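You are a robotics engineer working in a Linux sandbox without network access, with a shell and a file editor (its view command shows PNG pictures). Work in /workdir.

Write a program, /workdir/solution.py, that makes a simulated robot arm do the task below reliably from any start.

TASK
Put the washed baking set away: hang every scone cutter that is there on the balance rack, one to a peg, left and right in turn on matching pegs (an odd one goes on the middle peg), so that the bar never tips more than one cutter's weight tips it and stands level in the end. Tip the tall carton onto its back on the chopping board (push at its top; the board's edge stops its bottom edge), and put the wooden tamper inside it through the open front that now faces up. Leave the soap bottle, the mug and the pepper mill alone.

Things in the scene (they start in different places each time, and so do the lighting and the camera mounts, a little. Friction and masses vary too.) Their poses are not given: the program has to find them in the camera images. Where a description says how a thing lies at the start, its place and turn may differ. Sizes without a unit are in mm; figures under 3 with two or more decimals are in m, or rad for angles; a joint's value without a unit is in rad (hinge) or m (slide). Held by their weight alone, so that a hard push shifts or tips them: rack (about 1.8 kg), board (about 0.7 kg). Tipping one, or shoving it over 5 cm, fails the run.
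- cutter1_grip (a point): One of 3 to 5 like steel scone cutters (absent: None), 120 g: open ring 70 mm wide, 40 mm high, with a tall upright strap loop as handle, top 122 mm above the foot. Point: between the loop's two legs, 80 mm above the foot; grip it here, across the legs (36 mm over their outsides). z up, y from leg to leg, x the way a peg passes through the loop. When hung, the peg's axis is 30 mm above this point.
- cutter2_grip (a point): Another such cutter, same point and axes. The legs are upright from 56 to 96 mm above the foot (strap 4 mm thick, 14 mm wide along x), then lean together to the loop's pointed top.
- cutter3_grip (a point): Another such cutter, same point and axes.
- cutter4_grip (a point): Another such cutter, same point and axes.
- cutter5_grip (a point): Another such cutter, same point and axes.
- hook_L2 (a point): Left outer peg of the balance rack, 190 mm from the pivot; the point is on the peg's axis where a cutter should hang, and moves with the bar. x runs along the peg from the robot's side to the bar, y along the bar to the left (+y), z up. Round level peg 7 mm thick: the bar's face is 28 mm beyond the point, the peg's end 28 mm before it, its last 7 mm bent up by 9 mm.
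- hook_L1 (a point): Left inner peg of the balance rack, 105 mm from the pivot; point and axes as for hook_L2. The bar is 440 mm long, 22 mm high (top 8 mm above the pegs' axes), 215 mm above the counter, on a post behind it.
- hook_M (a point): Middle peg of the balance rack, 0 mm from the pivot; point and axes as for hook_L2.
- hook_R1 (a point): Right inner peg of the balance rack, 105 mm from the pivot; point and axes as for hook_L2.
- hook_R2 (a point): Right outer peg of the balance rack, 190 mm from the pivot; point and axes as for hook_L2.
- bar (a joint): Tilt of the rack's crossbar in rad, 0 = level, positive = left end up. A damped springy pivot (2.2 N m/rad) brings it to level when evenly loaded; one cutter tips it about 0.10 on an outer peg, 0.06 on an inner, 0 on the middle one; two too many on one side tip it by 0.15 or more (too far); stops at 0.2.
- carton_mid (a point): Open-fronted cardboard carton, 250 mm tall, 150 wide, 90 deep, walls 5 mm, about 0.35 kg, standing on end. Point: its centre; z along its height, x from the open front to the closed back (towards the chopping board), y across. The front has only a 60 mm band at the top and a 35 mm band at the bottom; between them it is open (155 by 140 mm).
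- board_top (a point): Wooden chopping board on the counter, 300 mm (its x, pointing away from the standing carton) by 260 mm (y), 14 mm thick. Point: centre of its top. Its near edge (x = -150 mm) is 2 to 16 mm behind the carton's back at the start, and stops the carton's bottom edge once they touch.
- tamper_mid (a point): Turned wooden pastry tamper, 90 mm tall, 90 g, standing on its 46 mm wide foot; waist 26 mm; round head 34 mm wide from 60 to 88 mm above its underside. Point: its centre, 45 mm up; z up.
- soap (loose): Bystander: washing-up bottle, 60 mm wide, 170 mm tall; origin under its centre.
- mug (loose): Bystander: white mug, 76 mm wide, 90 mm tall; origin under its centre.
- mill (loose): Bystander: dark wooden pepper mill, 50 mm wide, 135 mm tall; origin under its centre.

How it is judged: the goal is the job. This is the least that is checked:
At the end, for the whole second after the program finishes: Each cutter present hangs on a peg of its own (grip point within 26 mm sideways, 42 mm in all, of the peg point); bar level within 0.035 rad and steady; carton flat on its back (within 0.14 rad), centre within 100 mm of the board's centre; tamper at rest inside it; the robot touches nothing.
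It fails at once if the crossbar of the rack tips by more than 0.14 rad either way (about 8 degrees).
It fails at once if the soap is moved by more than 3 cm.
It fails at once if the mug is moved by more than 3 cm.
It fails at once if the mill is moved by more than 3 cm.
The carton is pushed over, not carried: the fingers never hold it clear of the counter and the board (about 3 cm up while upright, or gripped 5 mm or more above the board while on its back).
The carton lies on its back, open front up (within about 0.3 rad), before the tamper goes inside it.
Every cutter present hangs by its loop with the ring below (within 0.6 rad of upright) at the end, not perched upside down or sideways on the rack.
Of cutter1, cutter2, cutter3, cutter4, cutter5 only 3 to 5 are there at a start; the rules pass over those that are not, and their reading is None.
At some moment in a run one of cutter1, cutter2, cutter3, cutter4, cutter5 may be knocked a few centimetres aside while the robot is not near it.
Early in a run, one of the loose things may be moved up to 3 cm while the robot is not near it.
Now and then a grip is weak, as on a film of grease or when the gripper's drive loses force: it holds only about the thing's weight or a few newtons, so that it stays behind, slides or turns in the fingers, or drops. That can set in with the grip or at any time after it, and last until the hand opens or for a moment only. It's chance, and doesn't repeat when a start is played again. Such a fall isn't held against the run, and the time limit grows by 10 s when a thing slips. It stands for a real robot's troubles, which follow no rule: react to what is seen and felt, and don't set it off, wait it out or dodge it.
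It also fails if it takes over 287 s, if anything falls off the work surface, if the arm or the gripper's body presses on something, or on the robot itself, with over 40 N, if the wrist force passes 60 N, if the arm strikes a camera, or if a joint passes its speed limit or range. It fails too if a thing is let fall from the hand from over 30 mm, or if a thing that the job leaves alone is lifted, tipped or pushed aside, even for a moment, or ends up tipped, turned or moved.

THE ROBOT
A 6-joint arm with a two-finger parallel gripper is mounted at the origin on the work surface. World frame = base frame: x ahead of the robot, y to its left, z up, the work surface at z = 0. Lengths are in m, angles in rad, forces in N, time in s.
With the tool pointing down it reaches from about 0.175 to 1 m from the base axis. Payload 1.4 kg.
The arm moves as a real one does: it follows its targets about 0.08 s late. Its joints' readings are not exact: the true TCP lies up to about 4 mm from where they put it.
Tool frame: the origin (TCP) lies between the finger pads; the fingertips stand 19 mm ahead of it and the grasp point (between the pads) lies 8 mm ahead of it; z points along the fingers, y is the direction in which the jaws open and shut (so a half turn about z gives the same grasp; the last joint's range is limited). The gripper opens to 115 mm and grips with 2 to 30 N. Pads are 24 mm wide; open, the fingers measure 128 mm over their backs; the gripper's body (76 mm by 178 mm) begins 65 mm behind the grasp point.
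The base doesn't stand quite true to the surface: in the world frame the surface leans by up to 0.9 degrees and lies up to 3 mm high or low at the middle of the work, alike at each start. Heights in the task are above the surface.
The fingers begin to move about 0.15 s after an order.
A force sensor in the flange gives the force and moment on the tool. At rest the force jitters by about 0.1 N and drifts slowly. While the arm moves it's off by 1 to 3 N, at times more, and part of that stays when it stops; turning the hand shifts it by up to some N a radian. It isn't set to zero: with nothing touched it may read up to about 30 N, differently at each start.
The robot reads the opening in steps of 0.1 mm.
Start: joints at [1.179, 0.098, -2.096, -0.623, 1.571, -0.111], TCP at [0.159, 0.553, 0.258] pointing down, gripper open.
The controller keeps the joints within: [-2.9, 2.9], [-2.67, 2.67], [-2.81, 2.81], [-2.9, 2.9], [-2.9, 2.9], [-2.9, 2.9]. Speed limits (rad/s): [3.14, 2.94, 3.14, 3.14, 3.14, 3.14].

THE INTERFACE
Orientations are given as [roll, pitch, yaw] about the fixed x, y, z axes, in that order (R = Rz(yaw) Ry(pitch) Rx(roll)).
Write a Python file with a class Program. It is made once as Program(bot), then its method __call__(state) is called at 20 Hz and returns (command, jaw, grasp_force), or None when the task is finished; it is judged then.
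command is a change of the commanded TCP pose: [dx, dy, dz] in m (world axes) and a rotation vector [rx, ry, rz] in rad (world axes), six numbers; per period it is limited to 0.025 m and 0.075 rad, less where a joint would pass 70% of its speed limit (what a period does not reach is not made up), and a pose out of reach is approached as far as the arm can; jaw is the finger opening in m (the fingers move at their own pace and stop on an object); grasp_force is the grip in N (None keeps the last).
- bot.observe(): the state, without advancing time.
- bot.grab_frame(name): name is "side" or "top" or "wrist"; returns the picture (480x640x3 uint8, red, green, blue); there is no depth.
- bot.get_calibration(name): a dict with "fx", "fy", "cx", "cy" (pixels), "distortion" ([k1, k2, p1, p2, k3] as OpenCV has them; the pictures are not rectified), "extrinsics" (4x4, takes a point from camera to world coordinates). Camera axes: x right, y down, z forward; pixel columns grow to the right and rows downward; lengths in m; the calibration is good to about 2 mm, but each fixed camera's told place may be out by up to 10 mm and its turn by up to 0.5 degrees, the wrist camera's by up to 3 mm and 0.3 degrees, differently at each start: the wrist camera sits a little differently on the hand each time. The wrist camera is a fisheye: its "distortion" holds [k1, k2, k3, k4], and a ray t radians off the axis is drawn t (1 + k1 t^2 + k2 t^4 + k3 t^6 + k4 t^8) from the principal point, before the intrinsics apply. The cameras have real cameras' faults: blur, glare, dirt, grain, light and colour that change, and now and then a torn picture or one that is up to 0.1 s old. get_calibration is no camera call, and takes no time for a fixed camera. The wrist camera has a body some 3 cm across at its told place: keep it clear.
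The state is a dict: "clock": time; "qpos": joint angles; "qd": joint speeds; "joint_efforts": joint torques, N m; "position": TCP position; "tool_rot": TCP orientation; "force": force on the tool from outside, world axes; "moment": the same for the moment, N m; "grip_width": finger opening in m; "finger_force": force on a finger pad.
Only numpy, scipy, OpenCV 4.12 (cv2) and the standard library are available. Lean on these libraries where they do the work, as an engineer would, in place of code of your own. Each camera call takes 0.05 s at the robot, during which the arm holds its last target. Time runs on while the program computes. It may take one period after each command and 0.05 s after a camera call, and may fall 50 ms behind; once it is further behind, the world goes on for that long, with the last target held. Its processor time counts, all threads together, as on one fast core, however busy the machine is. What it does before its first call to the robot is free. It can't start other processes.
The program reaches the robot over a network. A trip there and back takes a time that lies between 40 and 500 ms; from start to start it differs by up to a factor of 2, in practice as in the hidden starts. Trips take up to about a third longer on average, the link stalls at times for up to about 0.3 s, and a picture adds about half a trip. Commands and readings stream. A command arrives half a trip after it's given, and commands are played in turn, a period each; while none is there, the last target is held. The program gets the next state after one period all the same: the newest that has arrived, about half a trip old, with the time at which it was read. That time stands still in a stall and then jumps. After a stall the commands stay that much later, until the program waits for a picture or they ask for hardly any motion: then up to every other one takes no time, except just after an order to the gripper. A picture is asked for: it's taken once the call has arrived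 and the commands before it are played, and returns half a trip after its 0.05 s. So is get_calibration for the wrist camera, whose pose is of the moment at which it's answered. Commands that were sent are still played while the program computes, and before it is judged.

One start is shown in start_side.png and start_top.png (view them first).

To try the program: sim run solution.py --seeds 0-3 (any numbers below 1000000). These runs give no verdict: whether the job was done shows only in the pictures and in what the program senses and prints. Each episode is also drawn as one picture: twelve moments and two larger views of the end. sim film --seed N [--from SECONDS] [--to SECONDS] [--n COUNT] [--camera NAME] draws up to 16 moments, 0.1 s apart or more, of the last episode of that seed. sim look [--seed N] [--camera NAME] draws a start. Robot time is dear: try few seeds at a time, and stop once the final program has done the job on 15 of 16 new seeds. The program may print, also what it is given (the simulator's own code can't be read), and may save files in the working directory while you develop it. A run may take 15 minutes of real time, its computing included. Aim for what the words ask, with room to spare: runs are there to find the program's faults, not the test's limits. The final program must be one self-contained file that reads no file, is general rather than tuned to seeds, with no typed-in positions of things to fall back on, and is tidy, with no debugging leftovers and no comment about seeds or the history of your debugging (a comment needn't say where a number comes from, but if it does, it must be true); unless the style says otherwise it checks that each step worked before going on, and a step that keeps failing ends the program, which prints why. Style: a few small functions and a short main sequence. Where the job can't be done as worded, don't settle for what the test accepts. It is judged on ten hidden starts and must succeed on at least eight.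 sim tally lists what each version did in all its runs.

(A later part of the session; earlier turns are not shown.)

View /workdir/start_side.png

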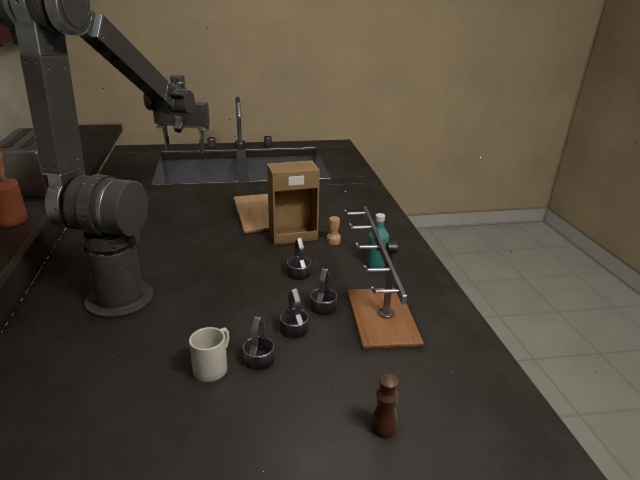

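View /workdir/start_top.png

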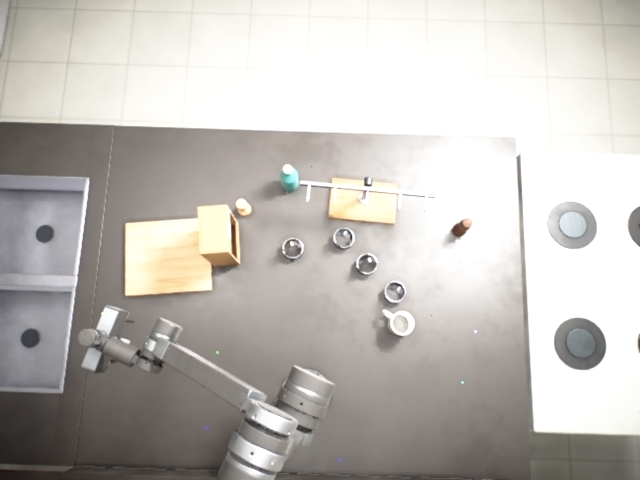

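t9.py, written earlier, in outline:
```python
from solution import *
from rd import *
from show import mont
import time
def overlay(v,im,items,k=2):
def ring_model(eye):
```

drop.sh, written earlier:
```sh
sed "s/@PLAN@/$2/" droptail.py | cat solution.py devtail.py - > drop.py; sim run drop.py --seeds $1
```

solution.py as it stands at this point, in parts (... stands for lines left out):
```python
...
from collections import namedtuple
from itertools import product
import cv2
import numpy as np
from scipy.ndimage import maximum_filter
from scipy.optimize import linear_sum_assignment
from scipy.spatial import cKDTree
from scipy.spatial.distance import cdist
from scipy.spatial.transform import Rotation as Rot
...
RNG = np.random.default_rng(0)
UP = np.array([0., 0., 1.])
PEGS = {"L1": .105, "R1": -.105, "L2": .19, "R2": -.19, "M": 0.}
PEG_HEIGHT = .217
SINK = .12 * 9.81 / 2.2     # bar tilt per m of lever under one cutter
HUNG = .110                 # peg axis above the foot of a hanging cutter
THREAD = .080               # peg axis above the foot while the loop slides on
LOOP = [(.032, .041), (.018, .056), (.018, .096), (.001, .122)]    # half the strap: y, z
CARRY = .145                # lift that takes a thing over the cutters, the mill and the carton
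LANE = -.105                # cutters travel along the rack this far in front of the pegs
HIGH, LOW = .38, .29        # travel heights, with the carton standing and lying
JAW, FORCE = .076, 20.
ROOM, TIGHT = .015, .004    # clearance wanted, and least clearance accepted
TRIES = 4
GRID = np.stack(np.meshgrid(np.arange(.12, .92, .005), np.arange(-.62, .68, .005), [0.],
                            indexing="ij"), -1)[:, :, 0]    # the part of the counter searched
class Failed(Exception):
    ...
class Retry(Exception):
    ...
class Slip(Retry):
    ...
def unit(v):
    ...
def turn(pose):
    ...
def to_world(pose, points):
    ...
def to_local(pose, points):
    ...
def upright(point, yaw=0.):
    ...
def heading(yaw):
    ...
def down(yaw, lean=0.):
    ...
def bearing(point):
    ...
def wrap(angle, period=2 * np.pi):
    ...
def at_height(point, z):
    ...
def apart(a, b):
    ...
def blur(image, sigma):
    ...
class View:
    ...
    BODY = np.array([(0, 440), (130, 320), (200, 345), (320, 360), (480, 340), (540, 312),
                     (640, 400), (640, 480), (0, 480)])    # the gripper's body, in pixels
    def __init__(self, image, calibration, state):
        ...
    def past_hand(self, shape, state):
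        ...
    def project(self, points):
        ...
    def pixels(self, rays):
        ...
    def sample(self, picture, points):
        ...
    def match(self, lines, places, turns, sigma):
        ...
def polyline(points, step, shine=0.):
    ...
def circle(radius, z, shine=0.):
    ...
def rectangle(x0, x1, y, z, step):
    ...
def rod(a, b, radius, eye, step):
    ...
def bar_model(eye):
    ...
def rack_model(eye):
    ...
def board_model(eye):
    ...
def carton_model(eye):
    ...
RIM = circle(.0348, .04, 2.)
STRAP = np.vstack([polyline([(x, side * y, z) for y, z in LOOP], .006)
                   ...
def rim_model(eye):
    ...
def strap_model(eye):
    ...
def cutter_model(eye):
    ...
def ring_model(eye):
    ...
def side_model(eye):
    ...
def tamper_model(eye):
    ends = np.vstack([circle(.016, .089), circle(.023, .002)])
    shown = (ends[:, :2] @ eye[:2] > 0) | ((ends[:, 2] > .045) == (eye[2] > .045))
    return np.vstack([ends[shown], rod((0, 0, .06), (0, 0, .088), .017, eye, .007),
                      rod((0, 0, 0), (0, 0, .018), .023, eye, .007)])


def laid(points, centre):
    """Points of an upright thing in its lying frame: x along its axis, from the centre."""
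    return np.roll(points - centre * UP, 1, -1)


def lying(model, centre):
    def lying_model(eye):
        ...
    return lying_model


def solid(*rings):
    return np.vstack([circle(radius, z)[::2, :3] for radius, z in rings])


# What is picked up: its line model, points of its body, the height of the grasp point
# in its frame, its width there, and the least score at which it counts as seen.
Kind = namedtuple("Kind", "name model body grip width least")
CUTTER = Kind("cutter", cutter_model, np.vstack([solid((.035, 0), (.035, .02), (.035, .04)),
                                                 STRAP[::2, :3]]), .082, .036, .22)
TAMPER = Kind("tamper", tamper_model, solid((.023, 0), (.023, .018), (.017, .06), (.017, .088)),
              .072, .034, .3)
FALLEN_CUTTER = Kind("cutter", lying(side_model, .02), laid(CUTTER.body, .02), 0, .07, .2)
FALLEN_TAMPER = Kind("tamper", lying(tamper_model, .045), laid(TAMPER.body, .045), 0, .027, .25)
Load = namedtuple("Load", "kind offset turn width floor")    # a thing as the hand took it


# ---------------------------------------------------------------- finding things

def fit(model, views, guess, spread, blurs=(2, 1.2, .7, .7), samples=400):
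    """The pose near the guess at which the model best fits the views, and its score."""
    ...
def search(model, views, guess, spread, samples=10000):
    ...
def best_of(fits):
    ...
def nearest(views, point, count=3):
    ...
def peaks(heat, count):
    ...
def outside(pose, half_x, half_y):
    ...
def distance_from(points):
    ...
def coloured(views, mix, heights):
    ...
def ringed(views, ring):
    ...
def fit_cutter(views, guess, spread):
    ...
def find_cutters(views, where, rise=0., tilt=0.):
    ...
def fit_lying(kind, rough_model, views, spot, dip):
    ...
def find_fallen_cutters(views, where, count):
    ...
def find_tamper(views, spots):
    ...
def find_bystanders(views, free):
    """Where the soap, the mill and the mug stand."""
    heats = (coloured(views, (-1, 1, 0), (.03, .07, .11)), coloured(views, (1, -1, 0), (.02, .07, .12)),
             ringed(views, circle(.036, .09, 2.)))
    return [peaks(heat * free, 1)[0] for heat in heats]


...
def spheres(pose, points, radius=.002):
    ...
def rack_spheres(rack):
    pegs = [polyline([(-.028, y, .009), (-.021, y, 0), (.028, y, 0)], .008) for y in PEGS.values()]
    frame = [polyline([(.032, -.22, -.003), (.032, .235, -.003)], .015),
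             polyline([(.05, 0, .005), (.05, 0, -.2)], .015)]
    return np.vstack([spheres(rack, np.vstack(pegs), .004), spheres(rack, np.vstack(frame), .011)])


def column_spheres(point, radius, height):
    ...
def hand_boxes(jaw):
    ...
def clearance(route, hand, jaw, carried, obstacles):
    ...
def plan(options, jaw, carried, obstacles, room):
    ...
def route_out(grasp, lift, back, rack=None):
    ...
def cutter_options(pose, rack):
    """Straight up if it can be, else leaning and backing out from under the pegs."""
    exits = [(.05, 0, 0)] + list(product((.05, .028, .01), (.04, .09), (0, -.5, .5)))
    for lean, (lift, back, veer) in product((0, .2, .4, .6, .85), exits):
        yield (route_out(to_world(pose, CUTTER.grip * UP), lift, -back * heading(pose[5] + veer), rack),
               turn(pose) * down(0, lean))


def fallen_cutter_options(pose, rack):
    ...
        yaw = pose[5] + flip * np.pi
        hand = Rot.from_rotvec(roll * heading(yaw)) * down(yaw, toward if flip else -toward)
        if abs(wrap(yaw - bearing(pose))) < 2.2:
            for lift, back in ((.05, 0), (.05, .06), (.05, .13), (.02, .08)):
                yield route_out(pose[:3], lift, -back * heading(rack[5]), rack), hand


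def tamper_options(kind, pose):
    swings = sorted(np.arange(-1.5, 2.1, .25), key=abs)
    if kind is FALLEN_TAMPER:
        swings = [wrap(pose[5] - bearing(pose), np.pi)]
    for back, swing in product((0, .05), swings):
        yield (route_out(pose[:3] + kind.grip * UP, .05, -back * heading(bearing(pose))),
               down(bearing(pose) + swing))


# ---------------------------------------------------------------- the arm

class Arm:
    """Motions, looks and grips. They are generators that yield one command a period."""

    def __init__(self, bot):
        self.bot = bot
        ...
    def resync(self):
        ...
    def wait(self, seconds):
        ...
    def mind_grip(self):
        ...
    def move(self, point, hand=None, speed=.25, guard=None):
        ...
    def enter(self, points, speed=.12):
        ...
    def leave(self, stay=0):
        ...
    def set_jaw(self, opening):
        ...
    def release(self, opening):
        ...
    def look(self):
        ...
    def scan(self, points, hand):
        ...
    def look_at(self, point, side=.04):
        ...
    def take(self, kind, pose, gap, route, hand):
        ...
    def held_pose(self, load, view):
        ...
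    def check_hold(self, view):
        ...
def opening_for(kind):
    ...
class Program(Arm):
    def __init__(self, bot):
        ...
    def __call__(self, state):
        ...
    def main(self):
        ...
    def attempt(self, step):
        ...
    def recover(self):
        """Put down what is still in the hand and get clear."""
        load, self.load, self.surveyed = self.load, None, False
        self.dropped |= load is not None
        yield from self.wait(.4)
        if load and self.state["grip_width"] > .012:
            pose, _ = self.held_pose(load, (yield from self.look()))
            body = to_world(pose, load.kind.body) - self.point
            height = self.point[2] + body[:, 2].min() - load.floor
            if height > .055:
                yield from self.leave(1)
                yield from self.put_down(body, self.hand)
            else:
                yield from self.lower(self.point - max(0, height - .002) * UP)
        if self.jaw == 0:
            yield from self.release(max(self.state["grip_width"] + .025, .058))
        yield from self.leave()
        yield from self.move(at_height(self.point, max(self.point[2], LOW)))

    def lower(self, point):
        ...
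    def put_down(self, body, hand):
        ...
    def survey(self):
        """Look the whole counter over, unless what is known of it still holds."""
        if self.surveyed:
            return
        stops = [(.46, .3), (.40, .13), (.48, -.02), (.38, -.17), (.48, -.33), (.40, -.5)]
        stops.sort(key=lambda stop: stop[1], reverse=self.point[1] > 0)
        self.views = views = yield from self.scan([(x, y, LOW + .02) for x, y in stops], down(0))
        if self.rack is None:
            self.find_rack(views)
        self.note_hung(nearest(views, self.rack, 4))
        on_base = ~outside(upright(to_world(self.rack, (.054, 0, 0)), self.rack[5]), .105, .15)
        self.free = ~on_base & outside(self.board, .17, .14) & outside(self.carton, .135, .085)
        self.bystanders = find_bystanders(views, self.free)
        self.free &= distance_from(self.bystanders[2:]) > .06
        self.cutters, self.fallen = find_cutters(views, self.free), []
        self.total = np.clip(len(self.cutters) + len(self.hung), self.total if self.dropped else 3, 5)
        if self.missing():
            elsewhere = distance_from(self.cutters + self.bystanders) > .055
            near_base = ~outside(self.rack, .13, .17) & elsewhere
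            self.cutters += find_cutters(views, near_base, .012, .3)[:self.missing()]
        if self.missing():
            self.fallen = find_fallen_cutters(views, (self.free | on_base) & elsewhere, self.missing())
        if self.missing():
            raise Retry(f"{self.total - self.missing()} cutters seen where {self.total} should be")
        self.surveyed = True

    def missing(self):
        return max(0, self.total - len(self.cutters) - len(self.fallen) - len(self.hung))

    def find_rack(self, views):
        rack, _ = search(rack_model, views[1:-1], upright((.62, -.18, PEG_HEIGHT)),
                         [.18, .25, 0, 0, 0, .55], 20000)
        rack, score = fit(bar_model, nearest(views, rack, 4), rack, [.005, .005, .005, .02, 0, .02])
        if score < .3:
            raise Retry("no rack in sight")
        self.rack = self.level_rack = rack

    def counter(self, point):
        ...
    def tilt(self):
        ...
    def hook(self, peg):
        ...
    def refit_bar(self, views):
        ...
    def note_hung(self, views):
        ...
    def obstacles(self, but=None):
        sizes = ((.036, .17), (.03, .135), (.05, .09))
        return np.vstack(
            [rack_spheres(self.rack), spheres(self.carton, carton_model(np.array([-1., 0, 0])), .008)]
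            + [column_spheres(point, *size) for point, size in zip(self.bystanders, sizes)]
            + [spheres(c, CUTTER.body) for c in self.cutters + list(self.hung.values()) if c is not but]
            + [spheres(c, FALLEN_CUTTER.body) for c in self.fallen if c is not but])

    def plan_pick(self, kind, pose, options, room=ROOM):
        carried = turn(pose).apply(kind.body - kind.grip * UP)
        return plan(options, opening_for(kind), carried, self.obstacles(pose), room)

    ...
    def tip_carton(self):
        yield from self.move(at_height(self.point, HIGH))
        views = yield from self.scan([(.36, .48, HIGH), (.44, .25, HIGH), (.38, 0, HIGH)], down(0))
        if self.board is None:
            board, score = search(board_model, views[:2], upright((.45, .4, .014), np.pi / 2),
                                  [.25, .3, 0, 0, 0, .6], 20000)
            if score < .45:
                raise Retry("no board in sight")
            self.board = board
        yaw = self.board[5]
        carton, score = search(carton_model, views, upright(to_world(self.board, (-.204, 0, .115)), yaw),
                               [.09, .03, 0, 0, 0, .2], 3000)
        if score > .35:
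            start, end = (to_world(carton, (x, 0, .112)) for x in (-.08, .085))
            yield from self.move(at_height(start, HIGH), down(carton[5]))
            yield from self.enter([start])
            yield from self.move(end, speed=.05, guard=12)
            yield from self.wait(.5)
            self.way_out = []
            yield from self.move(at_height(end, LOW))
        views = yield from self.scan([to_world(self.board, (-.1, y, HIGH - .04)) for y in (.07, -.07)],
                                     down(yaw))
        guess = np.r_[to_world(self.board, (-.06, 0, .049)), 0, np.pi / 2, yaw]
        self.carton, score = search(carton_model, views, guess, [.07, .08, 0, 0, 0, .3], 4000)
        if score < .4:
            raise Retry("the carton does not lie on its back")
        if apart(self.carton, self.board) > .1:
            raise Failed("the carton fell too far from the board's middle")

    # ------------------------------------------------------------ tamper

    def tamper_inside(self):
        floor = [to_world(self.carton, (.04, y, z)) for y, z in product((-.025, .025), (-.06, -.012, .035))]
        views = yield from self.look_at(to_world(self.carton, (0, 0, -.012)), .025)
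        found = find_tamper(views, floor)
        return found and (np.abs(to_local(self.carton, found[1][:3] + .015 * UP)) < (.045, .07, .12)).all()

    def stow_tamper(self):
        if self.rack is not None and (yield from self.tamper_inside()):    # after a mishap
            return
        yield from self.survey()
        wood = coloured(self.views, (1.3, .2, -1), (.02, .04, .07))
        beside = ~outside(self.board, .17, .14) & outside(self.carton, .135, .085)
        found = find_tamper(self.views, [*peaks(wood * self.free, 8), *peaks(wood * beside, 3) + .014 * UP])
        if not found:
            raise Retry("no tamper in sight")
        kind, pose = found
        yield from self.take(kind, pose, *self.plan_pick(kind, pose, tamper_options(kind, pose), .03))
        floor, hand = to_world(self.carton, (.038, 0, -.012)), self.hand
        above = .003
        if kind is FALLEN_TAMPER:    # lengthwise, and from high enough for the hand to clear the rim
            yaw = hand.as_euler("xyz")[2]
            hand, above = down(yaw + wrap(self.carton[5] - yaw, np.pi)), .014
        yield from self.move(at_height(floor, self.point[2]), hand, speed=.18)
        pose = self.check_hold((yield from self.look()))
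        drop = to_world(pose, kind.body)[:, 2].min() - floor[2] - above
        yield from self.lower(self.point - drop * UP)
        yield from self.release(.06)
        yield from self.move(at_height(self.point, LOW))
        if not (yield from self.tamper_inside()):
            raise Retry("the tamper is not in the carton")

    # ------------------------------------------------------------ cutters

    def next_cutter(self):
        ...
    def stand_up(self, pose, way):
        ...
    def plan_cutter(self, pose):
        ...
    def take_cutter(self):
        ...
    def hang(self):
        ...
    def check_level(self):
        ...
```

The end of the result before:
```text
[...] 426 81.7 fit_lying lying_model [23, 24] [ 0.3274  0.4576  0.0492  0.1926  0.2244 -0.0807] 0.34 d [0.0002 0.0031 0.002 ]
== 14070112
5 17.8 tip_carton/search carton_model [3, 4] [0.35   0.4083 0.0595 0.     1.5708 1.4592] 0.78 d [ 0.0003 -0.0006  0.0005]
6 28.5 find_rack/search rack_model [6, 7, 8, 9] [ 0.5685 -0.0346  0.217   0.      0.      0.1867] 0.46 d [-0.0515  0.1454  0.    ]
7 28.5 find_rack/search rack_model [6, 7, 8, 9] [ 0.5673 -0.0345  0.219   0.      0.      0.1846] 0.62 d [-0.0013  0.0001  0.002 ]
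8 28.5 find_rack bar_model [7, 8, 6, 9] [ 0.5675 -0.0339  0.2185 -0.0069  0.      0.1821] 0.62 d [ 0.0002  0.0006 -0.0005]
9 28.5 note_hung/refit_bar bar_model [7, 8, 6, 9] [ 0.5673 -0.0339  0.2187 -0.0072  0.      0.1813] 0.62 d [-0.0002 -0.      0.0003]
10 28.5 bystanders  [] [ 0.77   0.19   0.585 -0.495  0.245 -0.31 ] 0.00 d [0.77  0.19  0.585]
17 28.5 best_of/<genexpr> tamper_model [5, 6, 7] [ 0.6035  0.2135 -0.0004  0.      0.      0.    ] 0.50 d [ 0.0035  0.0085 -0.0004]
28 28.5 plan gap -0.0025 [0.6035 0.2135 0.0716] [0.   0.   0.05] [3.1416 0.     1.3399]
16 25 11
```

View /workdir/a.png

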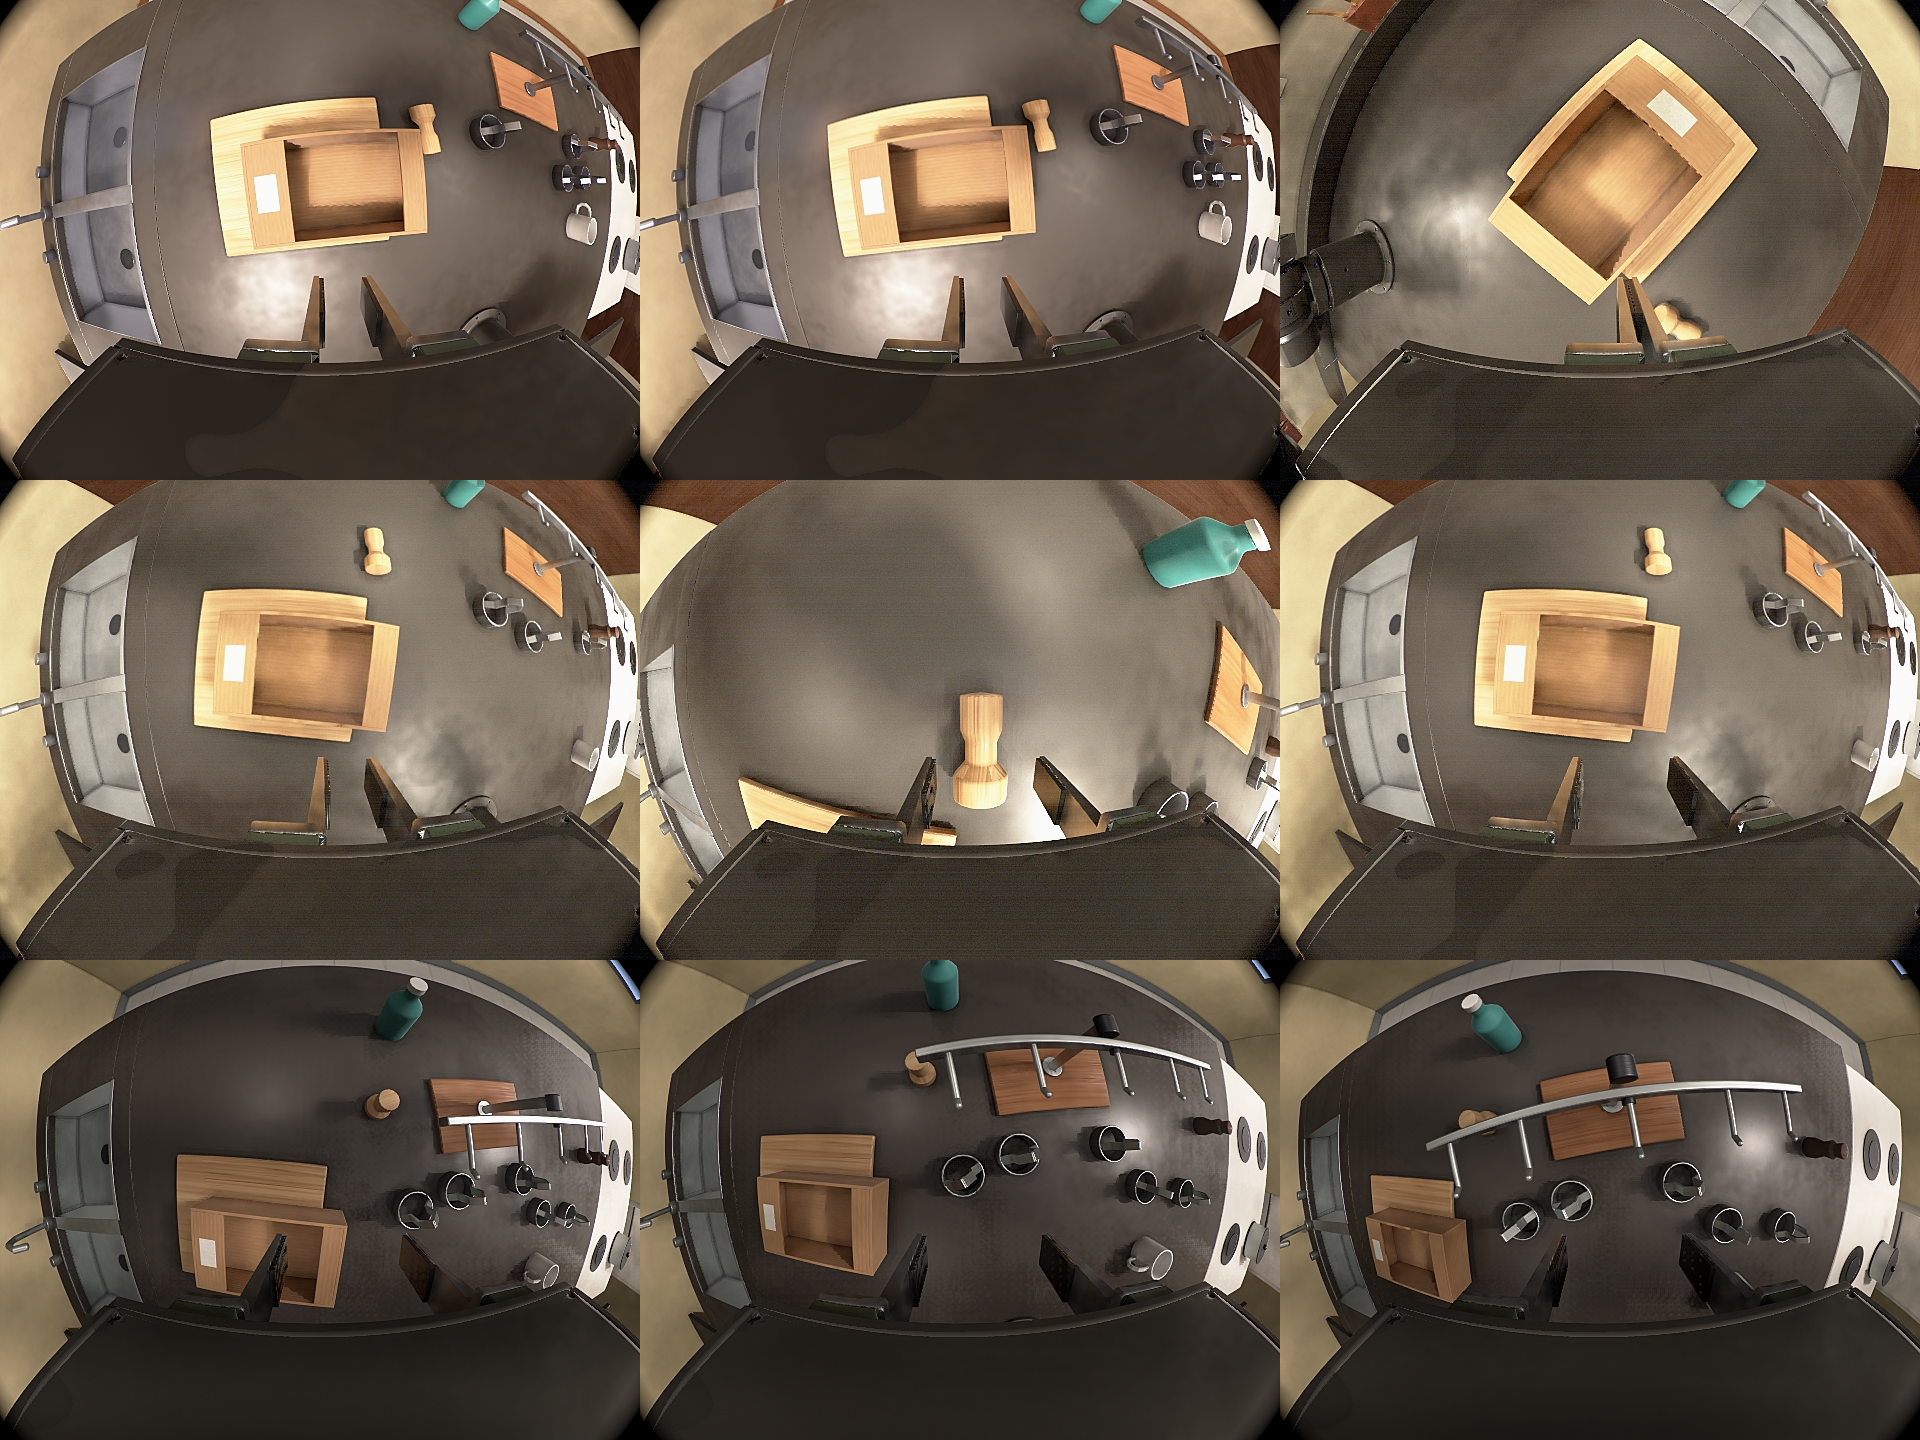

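```bash
cd /workdir; python3 - <<'EOF'
s=open('solution.py').read()
def rep(a,b):
    global s
    assert s.count(a)==1,(s.count(a),a)
    s=s.replace(a,b)
rep('''    return np.vstack([ends[shown], rod((0, 0, .06), (0, 0, .088), .017, eye, .007),
                      rod((0, 0, 0), (0, 0, .018), .023, eye, .007)])
''','''    return np.vstack([ends[shown], rod((0, 0, .06), (0, 0, .088), .017, eye, .007),
                      rod((0, 0, 0), (0, 0, .018), .023, eye, .007)])


def tamper_outline(eye):
    """The whole turned profile, as it shows from the side."""
    side = unit(np.cross(UP, eye))
    profile = [(0, 0), (.023, 0), (.023, .018), (.013, .031), (.013, .05), (.017, .06), (.017, .089), (0, .089)]
    return np.vstack([polyline([sign * r * side + z * UP for r, z in profile], .005) for sign in (-1, 1)])
''')
open('solution.py','w').write(s)
EOF
cat > t14.py <<'EOF'
from t9 import *
import solution as S
M=lying(tamper_outline,.045)
def both(eye): return np.vstack([tamper_outline(eye)[:],tamper_model(eye)[::2]])
out=[]
for m in (M,lying(both,.045)):
  K=FALLEN_TAMPER._replace(model=m)
  for tag,idx,p in ((12800264,(16,17,18),(.58,.276,.02)),(12800264,(22,),(.58,.276,.02)),(16040303,(14,15),(.46,.22,.02))):
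    L=rd(tag);W=[View(d['im'],d['cal'],d['st']) for d in [L['views'][i] for i in idx]]
    q,s=fit_lying(K,m,W,np.array(p),.05);print('true',q,s)
    c=(W[0].project(q[:3])*5).astype(int);out.append(overlay(W[0],L['views'][idx[0]]['im'],[(m,q)],5)[c[1]-330:c[1]+330,c[0]-300:c[0]+300])
  for tag,idx in ((12110170,(3,4)),(14870184,(3,4)),(12300306,(3,4)),(16040303,(14,15)),(12800264,(23,24))):
    L=rd(tag);c=L['fits'][5]['pose'];W=[View(d['im'],d['cal'],d['st']) for d in [L['views'][i] for i in idx]]
    floor=[to_world(c,(.04,y,z)) for y,z in product((-.025,.025),(-.06,-.012,.035))]
    print('false',best_of(fit_lying(K,m,W,p+.021*UP,.05) for p in floor)[1])
mont([cv2.resize(o,(600,660)) for o in out],3,'a.png')
out=[]
for tag in (12110170,13610018,14870184,12300306,15860315,16040303,12800264,14070112):
    L=rd(tag);W=[View(d['im'],d['cal'],d['st']) for d in L['views'][5:11]]
    free=outside(L['fits'][1]['pose'],.2,.14)
    a=ringed(W,circle(.036,.09,2.))*free;e=ringed(W,circle(.037,.09,.5))*free;b=coloured(W,(.33,.33,.33),(.02,.05,.08))*free
    f=lambda h:(peaks(h,1)[0,:2].round(2).tolist(),np.sort(h[h==maximum_filter(h,25)])[-3:].round(2).tolist())
    print(tag,f(a),f(e),f(e*b))
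    out.append(L['views'][9]['im'])
mont(out,4,'b.png')
EOF
OMP_NUM_THREADS=1 python3 t14.py
```

View /workdir/a.png

View /workdir/b.png

```text
true [ 0.5852  0.2766  0.0163 -0.0219  0.0165  0.0293] 0.6340284
true [ 0.5832  0.2768  0.02   -0.1559  0.0688  0.0325] 0.5566895
true [ 0.4563  0.2283  0.0248 -0.6535  0.1201 -2.8419] 0.66564786
false 0.3331059
false 0.35289228
false 0.34618455
false 0.33970606
false 0.3559656
true [ 0.5839  0.2761  0.0167 -0.1091  0.0476  0.0352] 0.5959189
true [ 0.5836  0.2765  0.0201 -0.2075  0.1167  0.0312] 0.60309047
true [ 0.4546  0.2308  0.031   0.0662  0.0862 -2.8502] 0.638274
false 0.29833448
false 0.29931244
false 0.30031633
false 0.3082815
false 0.24369058
12110170 ([0.27, -0.33], [0.3, 0.33, 0.63]) ([0.27, -0.33], [0.15, 0.2, 0.42]) ([0.27, -0.33], [0.09, 0.09, 0.3])
13610018 ([0.18, -0.62], [0.17, 0.3, 0.35]) ([0.27, -0.62], [0.12, 0.16, 0.2]) ([0.66, -0.19], [0.05, 0.06, 0.06])
14870184 ([0.29, -0.33], [0.3, 0.36, 0.87]) ([0.29, -0.33], [0.15, 0.21, 0.55]) ([0.29, -0.33], [0.09, 0.09, 0.46])
12300306 ([0.24, -0.37], [0.29, 0.37, 0.48]) ([0.24, -0.37], [0.15, 0.2, 0.25]) ([0.25, -0.37], [0.08, 0.09, 0.16])
15860315 ([0.25, -0.38], [0.23, 0.27, 0.52]) ([0.25, -0.39], [0.12, 0.17, 0.31]) ([0.25, -0.39], [0.06, 0.07, 0.18])
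16040303 ([0.31, -0.33], [0.29, 0.35, 0.71]) ([0.31, -0.33], [0.15, 0.18, 0.52]) ([0.3, -0.33], [0.08, 0.1, 0.43])
12800264 ([0.27, -0.62], [0.27, 0.34, 0.35]) ([0.27, -0.62], [0.14, 0.16, 0.23]) ([0.18, -0.46], [0.07, 0.09, 0.09])
14070112 ([0.25, -0.31], [0.25, 0.38, 0.8]) ([0.25, -0.31], [0.14, 0.2, 0.49]) ([0.25, -0.31], [0.07, 0.08, 0.35])
```

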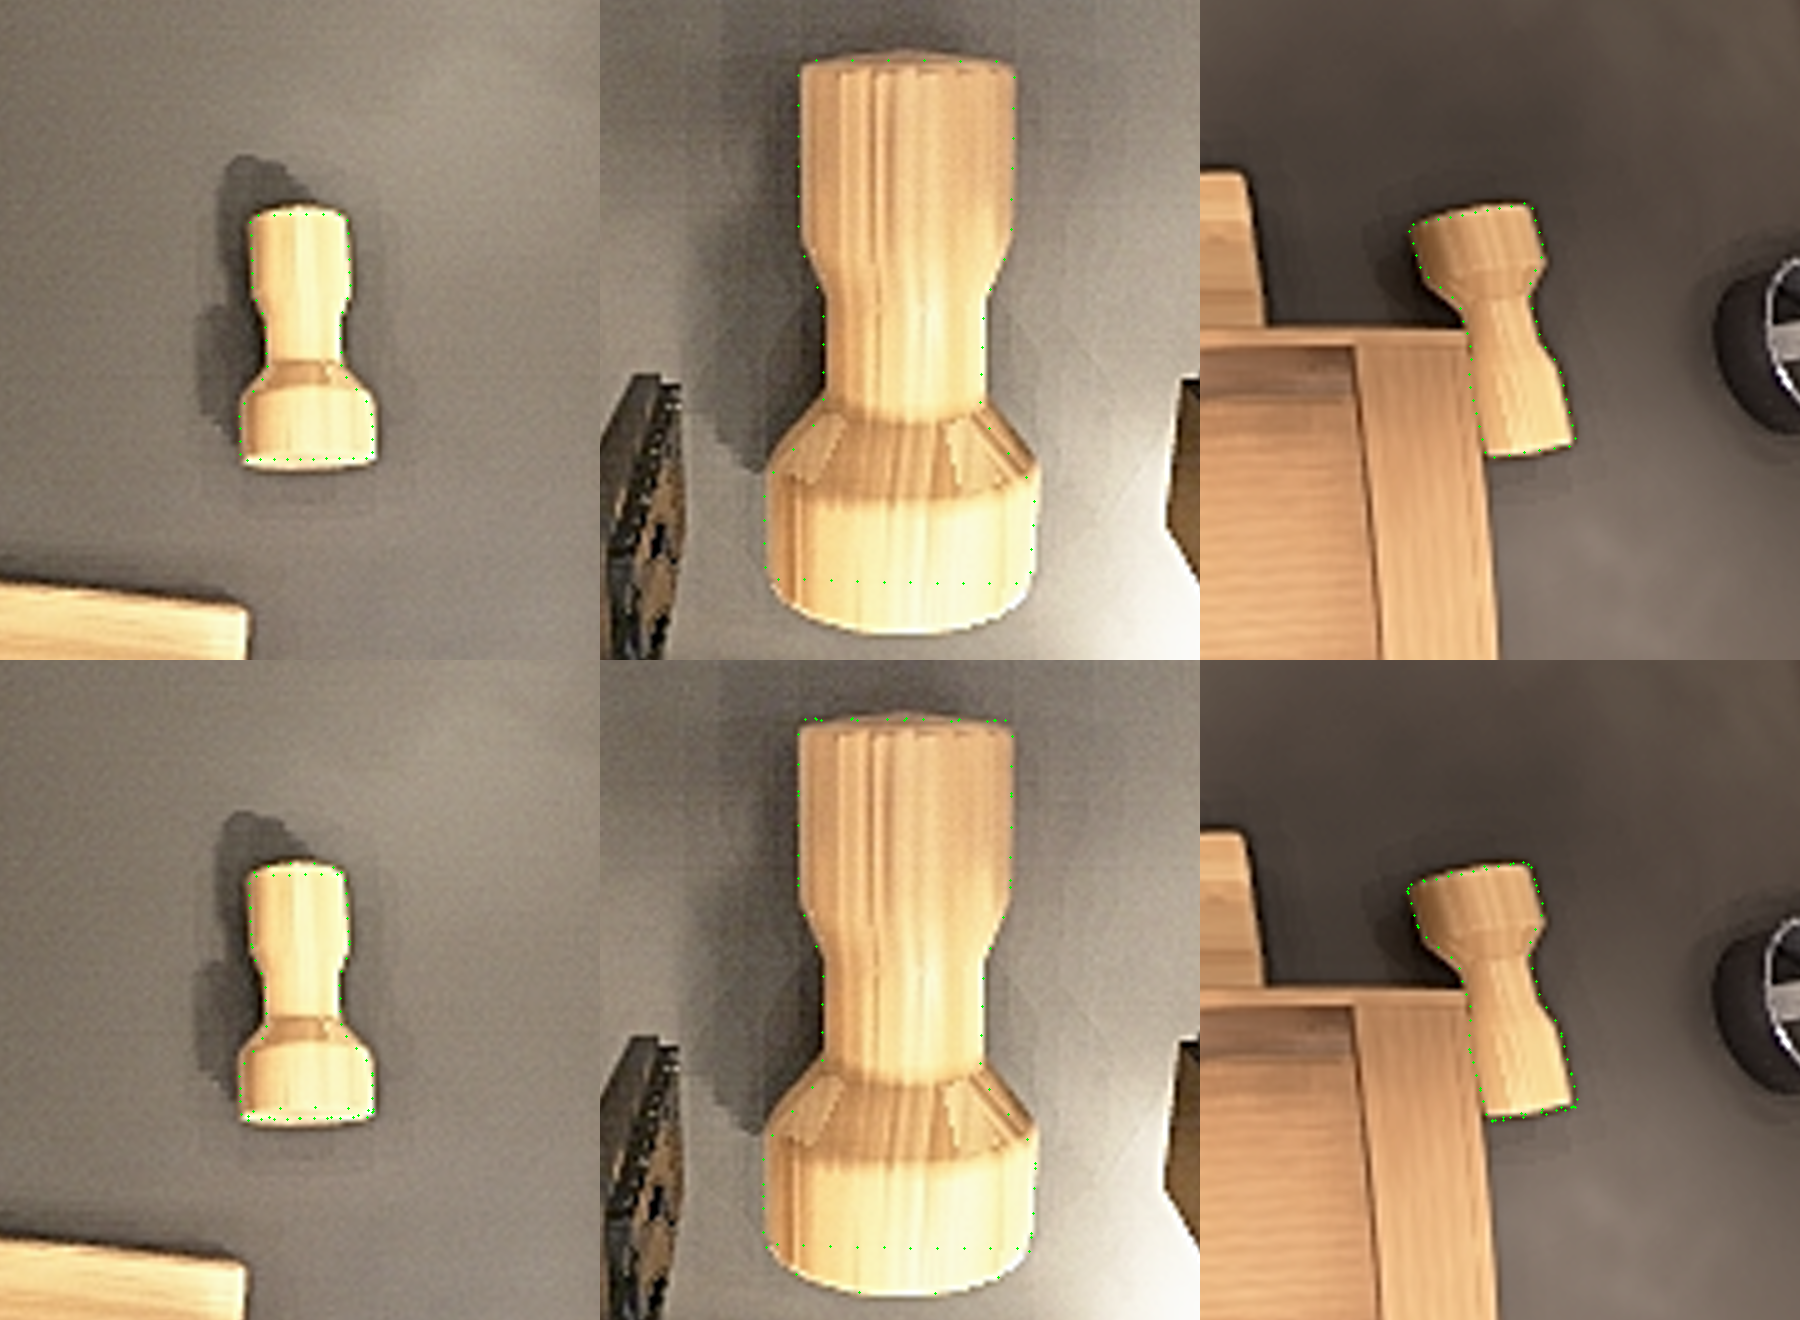

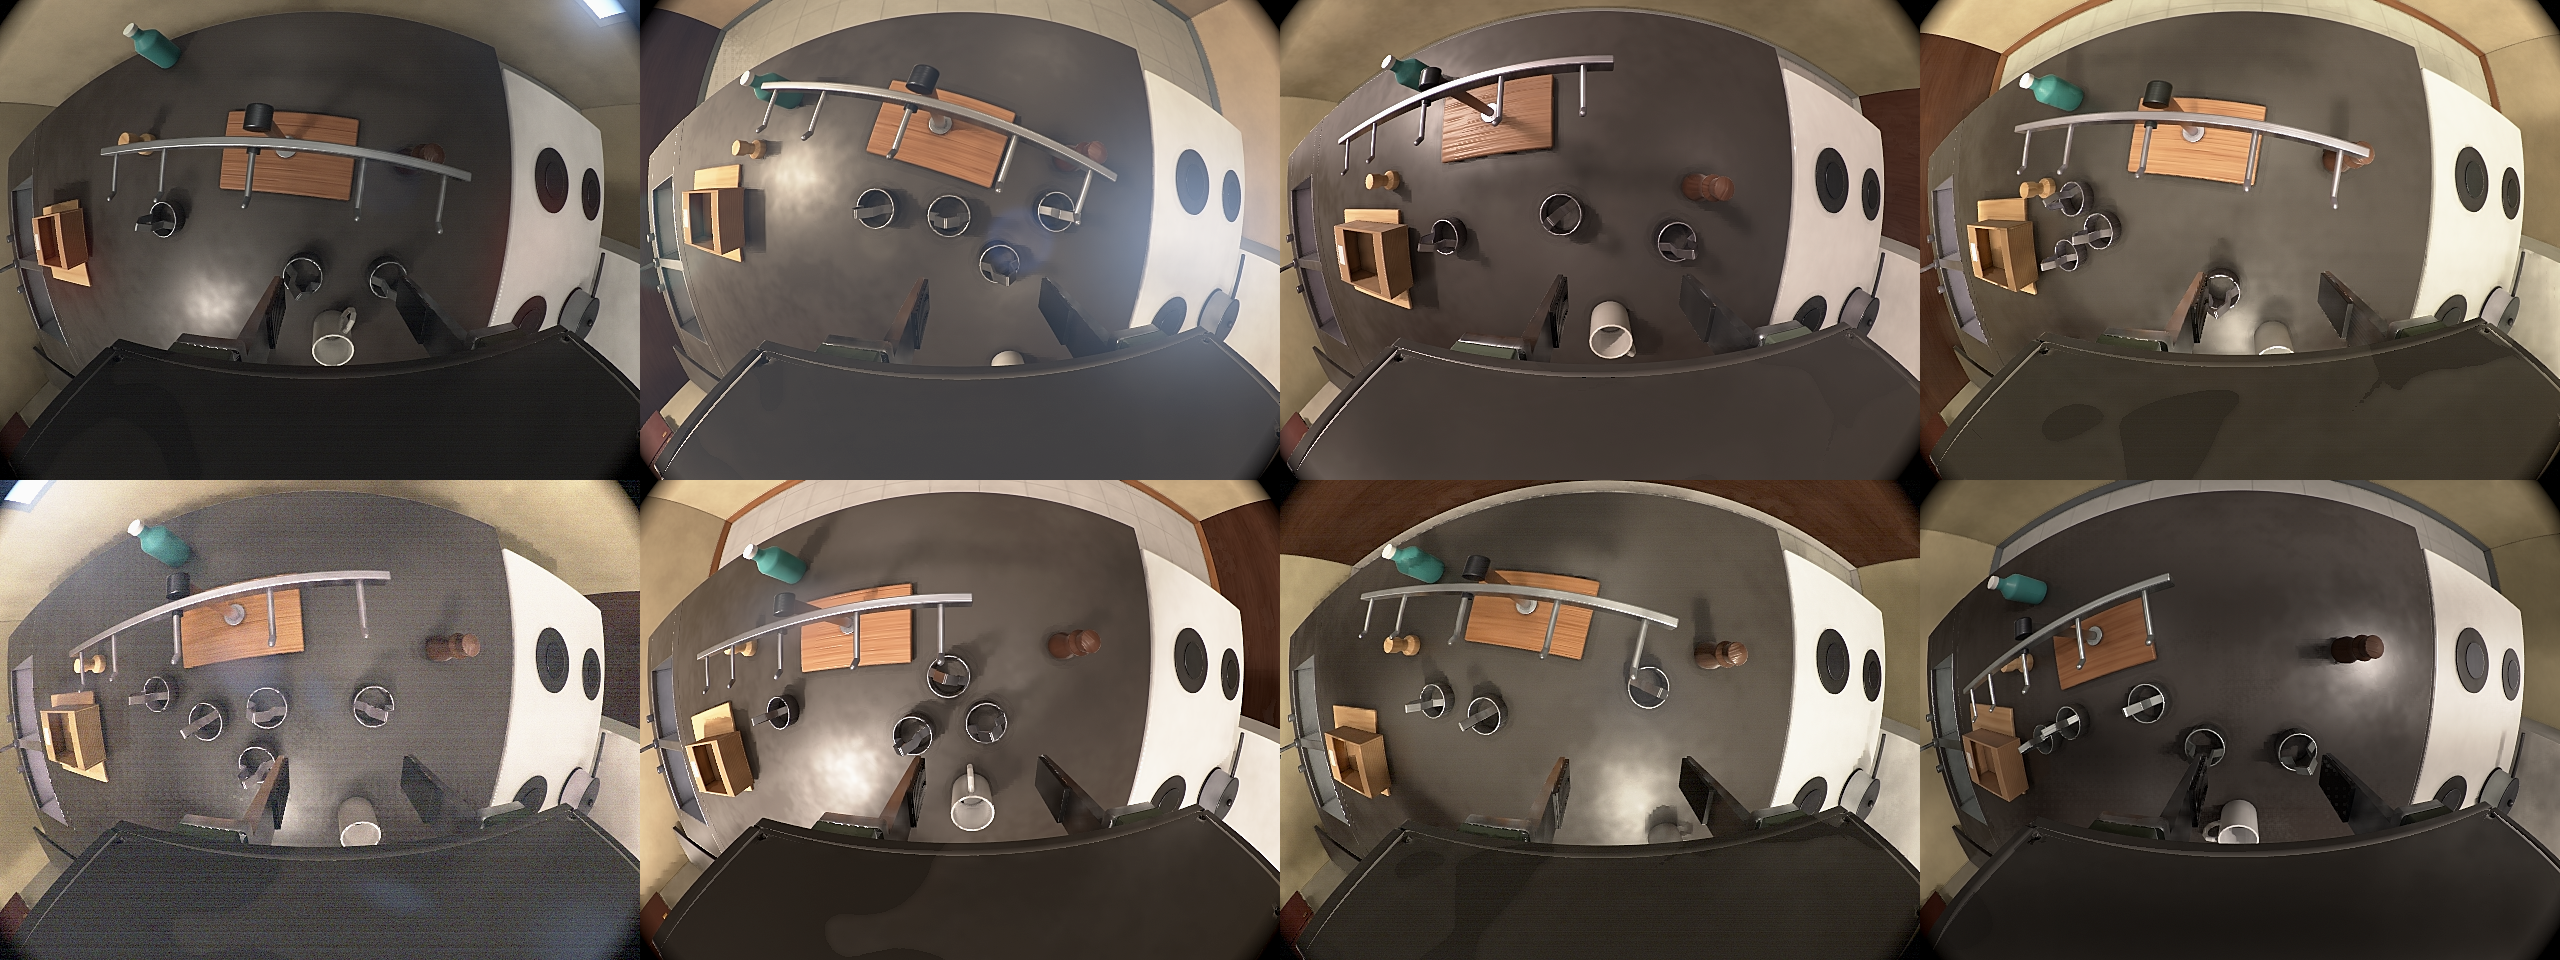

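```bash
cd /workdir; python3 - <<'EOF'
s=open('solution.py').read()
def rep(a,b):
    global s
    assert s.count(a)==1,(s.count(a),a)
    s=s.replace(a,b)
rep('''    return np.vstack([polyline([sign * r * side + z * UP for r, z in profile], .005) for sign in (-1, 1)])''',
'''    flanks = [polyline([sign * r * side + z * UP for r, z in profile], .005) for sign in (-1, 1)]
    return np.vstack(flanks + [tamper_model(eye)[::2]])''')
a=s.index("# What is picked up");b=s.index("Load = namedtuple")
s=s[:a]+'''# What is picked up: its line model, points of its body, the grasp point in its frame,
# its width there, and the least score at which it counts as seen.
Kind = namedtuple("Kind", "name model body grip width least")
CUTTER = Kind("cutter", cutter_model,
              np.vstack([solid((.035, 0), (.035, .02), (.035, .04)), STRAP[::2, :3]]),
              (0, 0, .082), .036, .22)
TAMPER = Kind("tamper", tamper_model, solid((.023, 0), (.023, .018), (.017, .06), (.017, .088)),
              (0, 0, .072), .034, .32)
FALLEN_CUTTER = Kind("cutter", lying(side_model, .02), laid(CUTTER.body, .02), (0, 0, 0), .07, .2)
FALLEN_TAMPER = Kind("tamper", lying(tamper_outline, .045), laid(TAMPER.body, .045),
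                     (.027, 0, 0), .034, .37)
'''+s[b:]
rep("to_world(pose, CUTTER.grip * UP)","to_world(pose, CUTTER.grip)")
rep("kind.body - kind.grip * UP","kind.body - kind.grip")
a=s.index("def tamper_options");b=s.index("# ---------------------------------------------------------------- the arm")
s=s[:a]+'''def tamper_options(kind, pose, leans):
    """By the head: from any side if it stands, across its axis if it lies."""
    grasp, swings = to_world(pose, kind.grip), sorted(np.linspace(-1.8, 1.8, 13), key=abs)
    if kind is FALLEN_TAMPER:
        grasp, swings = grasp + .003 * UP, [wrap(pose[5] - bearing(pose), np.pi)]
    for lean, swing in product(leans, swings):
        yaw = bearing(pose) + swing
        for lift, back in ((.05, 0), (.05, .05), (.03, .1)):
            yield route_out(grasp, lift, -np.copysign(back, lean) * heading(yaw)), down(yaw, lean)


'''+s[b:]
rep('''    heats = (coloured(views, (-1, 1, 0), (.03, .07, .11)), coloured(views, (1, -1, 0), (.02, .07, .12)),
             ringed(views, circle(.036, .09, 2.)))
    return [peaks(heat * free, 1)[0] for heat in heats]''','''    soap = coloured(views, (-1, 1, 0), (.03, .07, .11))
    mill = coloured(views, (1, -1, 0), (.02, .07, .12))
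    mug = coloured(views, (.3, .3, .3), (.02, .05, .08)) * ringed(views, circle(.037, .09, .5))
    return [peaks(heat * free, 1)[0] for heat in (soap, mill, mug)]''')
rep('''(.38, -.17), (.48, -.33), (.40, -.5)]
        stops.sort(key=lambda stop: stop[1], reverse=self.point[1] > 0)''','''(.36, -.17), (.48, -.33), (.40, -.5), (.27, -.38)]
        if self.point[1] < 0:
            stops.reverse()''')
rep('''search(rack_model, views[1:-1], upright((.62, -.18, PEG_HEIGHT)),
                         [.18, .25, 0, 0, 0, .55], 20000)''','''search(rack_model, nearest(views, guess, 4), guess, [.18, .3, 0, 0, 0, .55], 25000)''')
rep('''    def find_rack(self, views):
''','''    def find_rack(self, views):
        guess = upright((.62, -.15, PEG_HEIGHT))
''')
rep("for x in (-.08, .085))","for x in (-.08, .09))")
rep("(x, 0, .112)","(x, 0, .118)")
rep('''        yield from self.wait(.4)
        if load and self.state["grip_width"] > .012:''','''        if load:
            yield from self.wait(.4)
            yield from self.set_jaw(0)
        if load and self.state["grip_width"] > .012 and self.state["finger_force"] > .2:''')
rep('''    return np.vstack([spheres(rack, np.vstack(pegs), .004), spheres(rack, np.vstack(frame), .011)])''','''    base = rectangle(-.021, .129, .12, -.207, .015)
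    return np.vstack([spheres(rack, np.vstack(pegs), .004), spheres(rack, np.vstack(frame), .011),
                      spheres(upright(rack[:3], rack[5]), base)])''')
rep('''            [rack_spheres(self.rack), spheres(self.carton, carton_model(np.array([-1., 0, 0])), .008)]''','''            [rack_spheres(self.rack), spheres(self.board, board_model(UP)),
             spheres(self.carton, carton_model(np.array([-1., 0, 0])), .004)]''')
a=s.index("    def stow_tamper(self");b=s.index("        yield from self.lower(self.point - drop * UP)")
s=s[:a]+'''    def stow_tamper(self):
        yield from self.survey()
        wood = coloured(self.views, (1.3, .2, -1), (.02, .04, .07))
        beside = ~outside(self.board, .17, .14) & outside(self.carton, .135, .085)
        found = find_tamper(self.views, [*peaks(wood * self.free, 8), *peaks(wood * beside, 3) + .014 * UP])
        if not found or self.in_carton(found[1]):
            if (yield from self.tamper_inside()):    # it may have dropped in
                return
            raise Retry("no tamper in sight")
        kind, pose = found
        way = self.plan_pick(kind, pose, tamper_options(kind, pose, (0,)), 2 * ROOM)
        if way[0] < ROOM:
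            way = self.plan_pick(kind, pose, tamper_options(kind, pose, (0, .3, -.3, .6, -.6)))
        yield from self.take(kind, pose, *way)
        floor, hand, above = to_world(self.carton, (.038, 0, -.012)), self.hand, .003
        if kind is FALLEN_TAMPER:    # lengthwise, and from high enough for the hand to clear the rim
            swing = wrap(self.carton[5] - hand.as_euler("xyz")[2], np.pi)
            hand, above = Rot.from_euler("z", swing) * hand, .014
        yield from self.move(at_height(floor - hand.apply(self.load.offset), self.point[2]), hand, speed=.18)
        pose = self.check_hold((yield from self.look()))
        drop = to_world(pose, kind.body)[:, 2].min() - floor[2] - above
'''+s[b:]
rep('''        return found and (np.abs(to_local(self.carton, found[1][:3] + .015 * UP)) < (.045, .07, .12)).all()''','''        return found and self.in_carton(found[1])''')
rep('''    def tamper_inside(self):''','''    def in_carton(self, pose):
        return (np.abs(to_local(self.carton, pose[:3] + .015 * UP)) < (.045, .07, .12)).all()

    def tamper_inside(self):''')
open('solution.py','w').write(s)
EOF
cat > t15.py <<'EOF'
from solution import *
import time
np.set_printoptions(precision=3,suppress=True,linewidth=170)
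r=np.random.default_rng(1);R=[]
while len(R)<150:
    p=Program(None); p.rack=np.array([r.uniform(.56,.65),r.uniform(-.15,-.02),.217,0,0,r.uniform(-.33,.25)])
    p.carton=np.array([.42,r.uniform(.3,.45),.058,0,np.pi/2,1.5]);p.board=upright(p.carton[:3]+[0,.06,-.044],1.5);p.bystanders=[np.array(a) for a in ([r.uniform(.76,.86),r.uniform(0,.2),0],[.6,-.53,0],[.25,-.36,0])]
    t=upright([r.uniform(.57,.73),r.uniform(.05,.26),0]);l=to_local(p.rack,t[:3])
    if l[1]<.17 or apart(t,p.bystanders[0])<.085 or to_local(p.board,t[:3])[1]>-.17: continue
    t0=time.process_time()
    way=p.plan_pick(TAMPER,t,tamper_options(TAMPER,t,(0,)),2*ROOM)
    if way[0]<ROOM: way=p.plan_pick(TAMPER,t,tamper_options(TAMPER,t,(0,.3,-.3,.6,-.6)))
    R.append([way[0],*l[:2],apart(t,p.bystanders[0]),*way[2].as_euler('xyz')[1:],time.process_time()-t0])
R=np.array(sorted(R));print(R[:16],(R[:,0]>TIGHT).mean())
EOF
OMP_NUM_THREADS=1 python3 t15.py; bash drop.sh 11 "{1:3.6}" True; bash drop.sh 12 "{1:6.0}" True
```

```text
[[-0.005  0.054  0.181  0.102 -0.6   -1.609  0.727]
 [-0.004 -0.008  0.179  0.277  0.    -0.078  0.793]
 [-0.004  0.004  0.174  0.234 -0.6    0.13   0.721]
 [-0.004  0.004  0.174  0.162 -0.6    0.089  0.779]
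 [-0.004  0.027  0.175  0.146 -0.6    0.376  0.684]
 [-0.004  0.034  0.213  0.142 -0.3   -0.09   0.739]
 [-0.004 -0.003  0.18   0.171  0.6    1.314  0.688]
 [-0.002  0.035  0.196  0.252  0.6    0.16   0.696]
 [-0.002  0.025  0.211  0.216 -0.6    0.407  0.661]
 [-0.001  0.051  0.184  0.17   0.6    0.488  0.715]
 [ 0.     0.003  0.187  0.237  0.6    1.996  0.818]
 [ 0.003  0.018  0.202  0.222 -0.6   -0.212  0.749]
 [ 0.004 -0.015  0.19   0.242  0.6    1.758  0.804]
 [ 0.005  0.116  0.204  0.088  0.     0.162  0.658]
 [ 0.005  0.014  0.201  0.162 -0.6   -0.372  0.692]
 [ 0.005 -0.024  0.171  0.249 -0.6    0.707  0.782]] 0.9133333333333333
seed 11: ran (84.14 s, 8.68 s of it while the program computed)
  peaks (forces smoothed over 0.04 s; joint_speed as a share of its limit): {'wrist_N': 2.24, 'joint_speed': 0.39}
  printed:
    tag 12800264
    DROP tamper 43.0417 [0.4957 0.2528 0.2229]
    stow_tamper, 43 s: the tamper slipped
    Stopped: test over
seed 11 drawn, picture: /workdir/pics/film_22_11.png
1 run
seed 12: ran (116.66 s, 17.31 s of it while the program computed)
  peaks (forces smoothed over 0.04 s; joint_speed as a share of its limit): {'wrist_N': 1.97, 'joint_speed': 0.5}
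  printed:
    tag 14070112
    DROP tamper 47.9083 [0.3491 0.4008 0.2143]
    stow_tamper, 48 s: the tamper slipped
    stow_tamper, 71 s: no tamper in sight
    stow_tamper, 93 s: no tamper in sight
    stow_tamper, 114 s: no tamper in sight
    Stopped: stow_tamper went wrong 4 times
seed 12 drawn, picture: /workdir/pics/film_23_12.png
1 run
```

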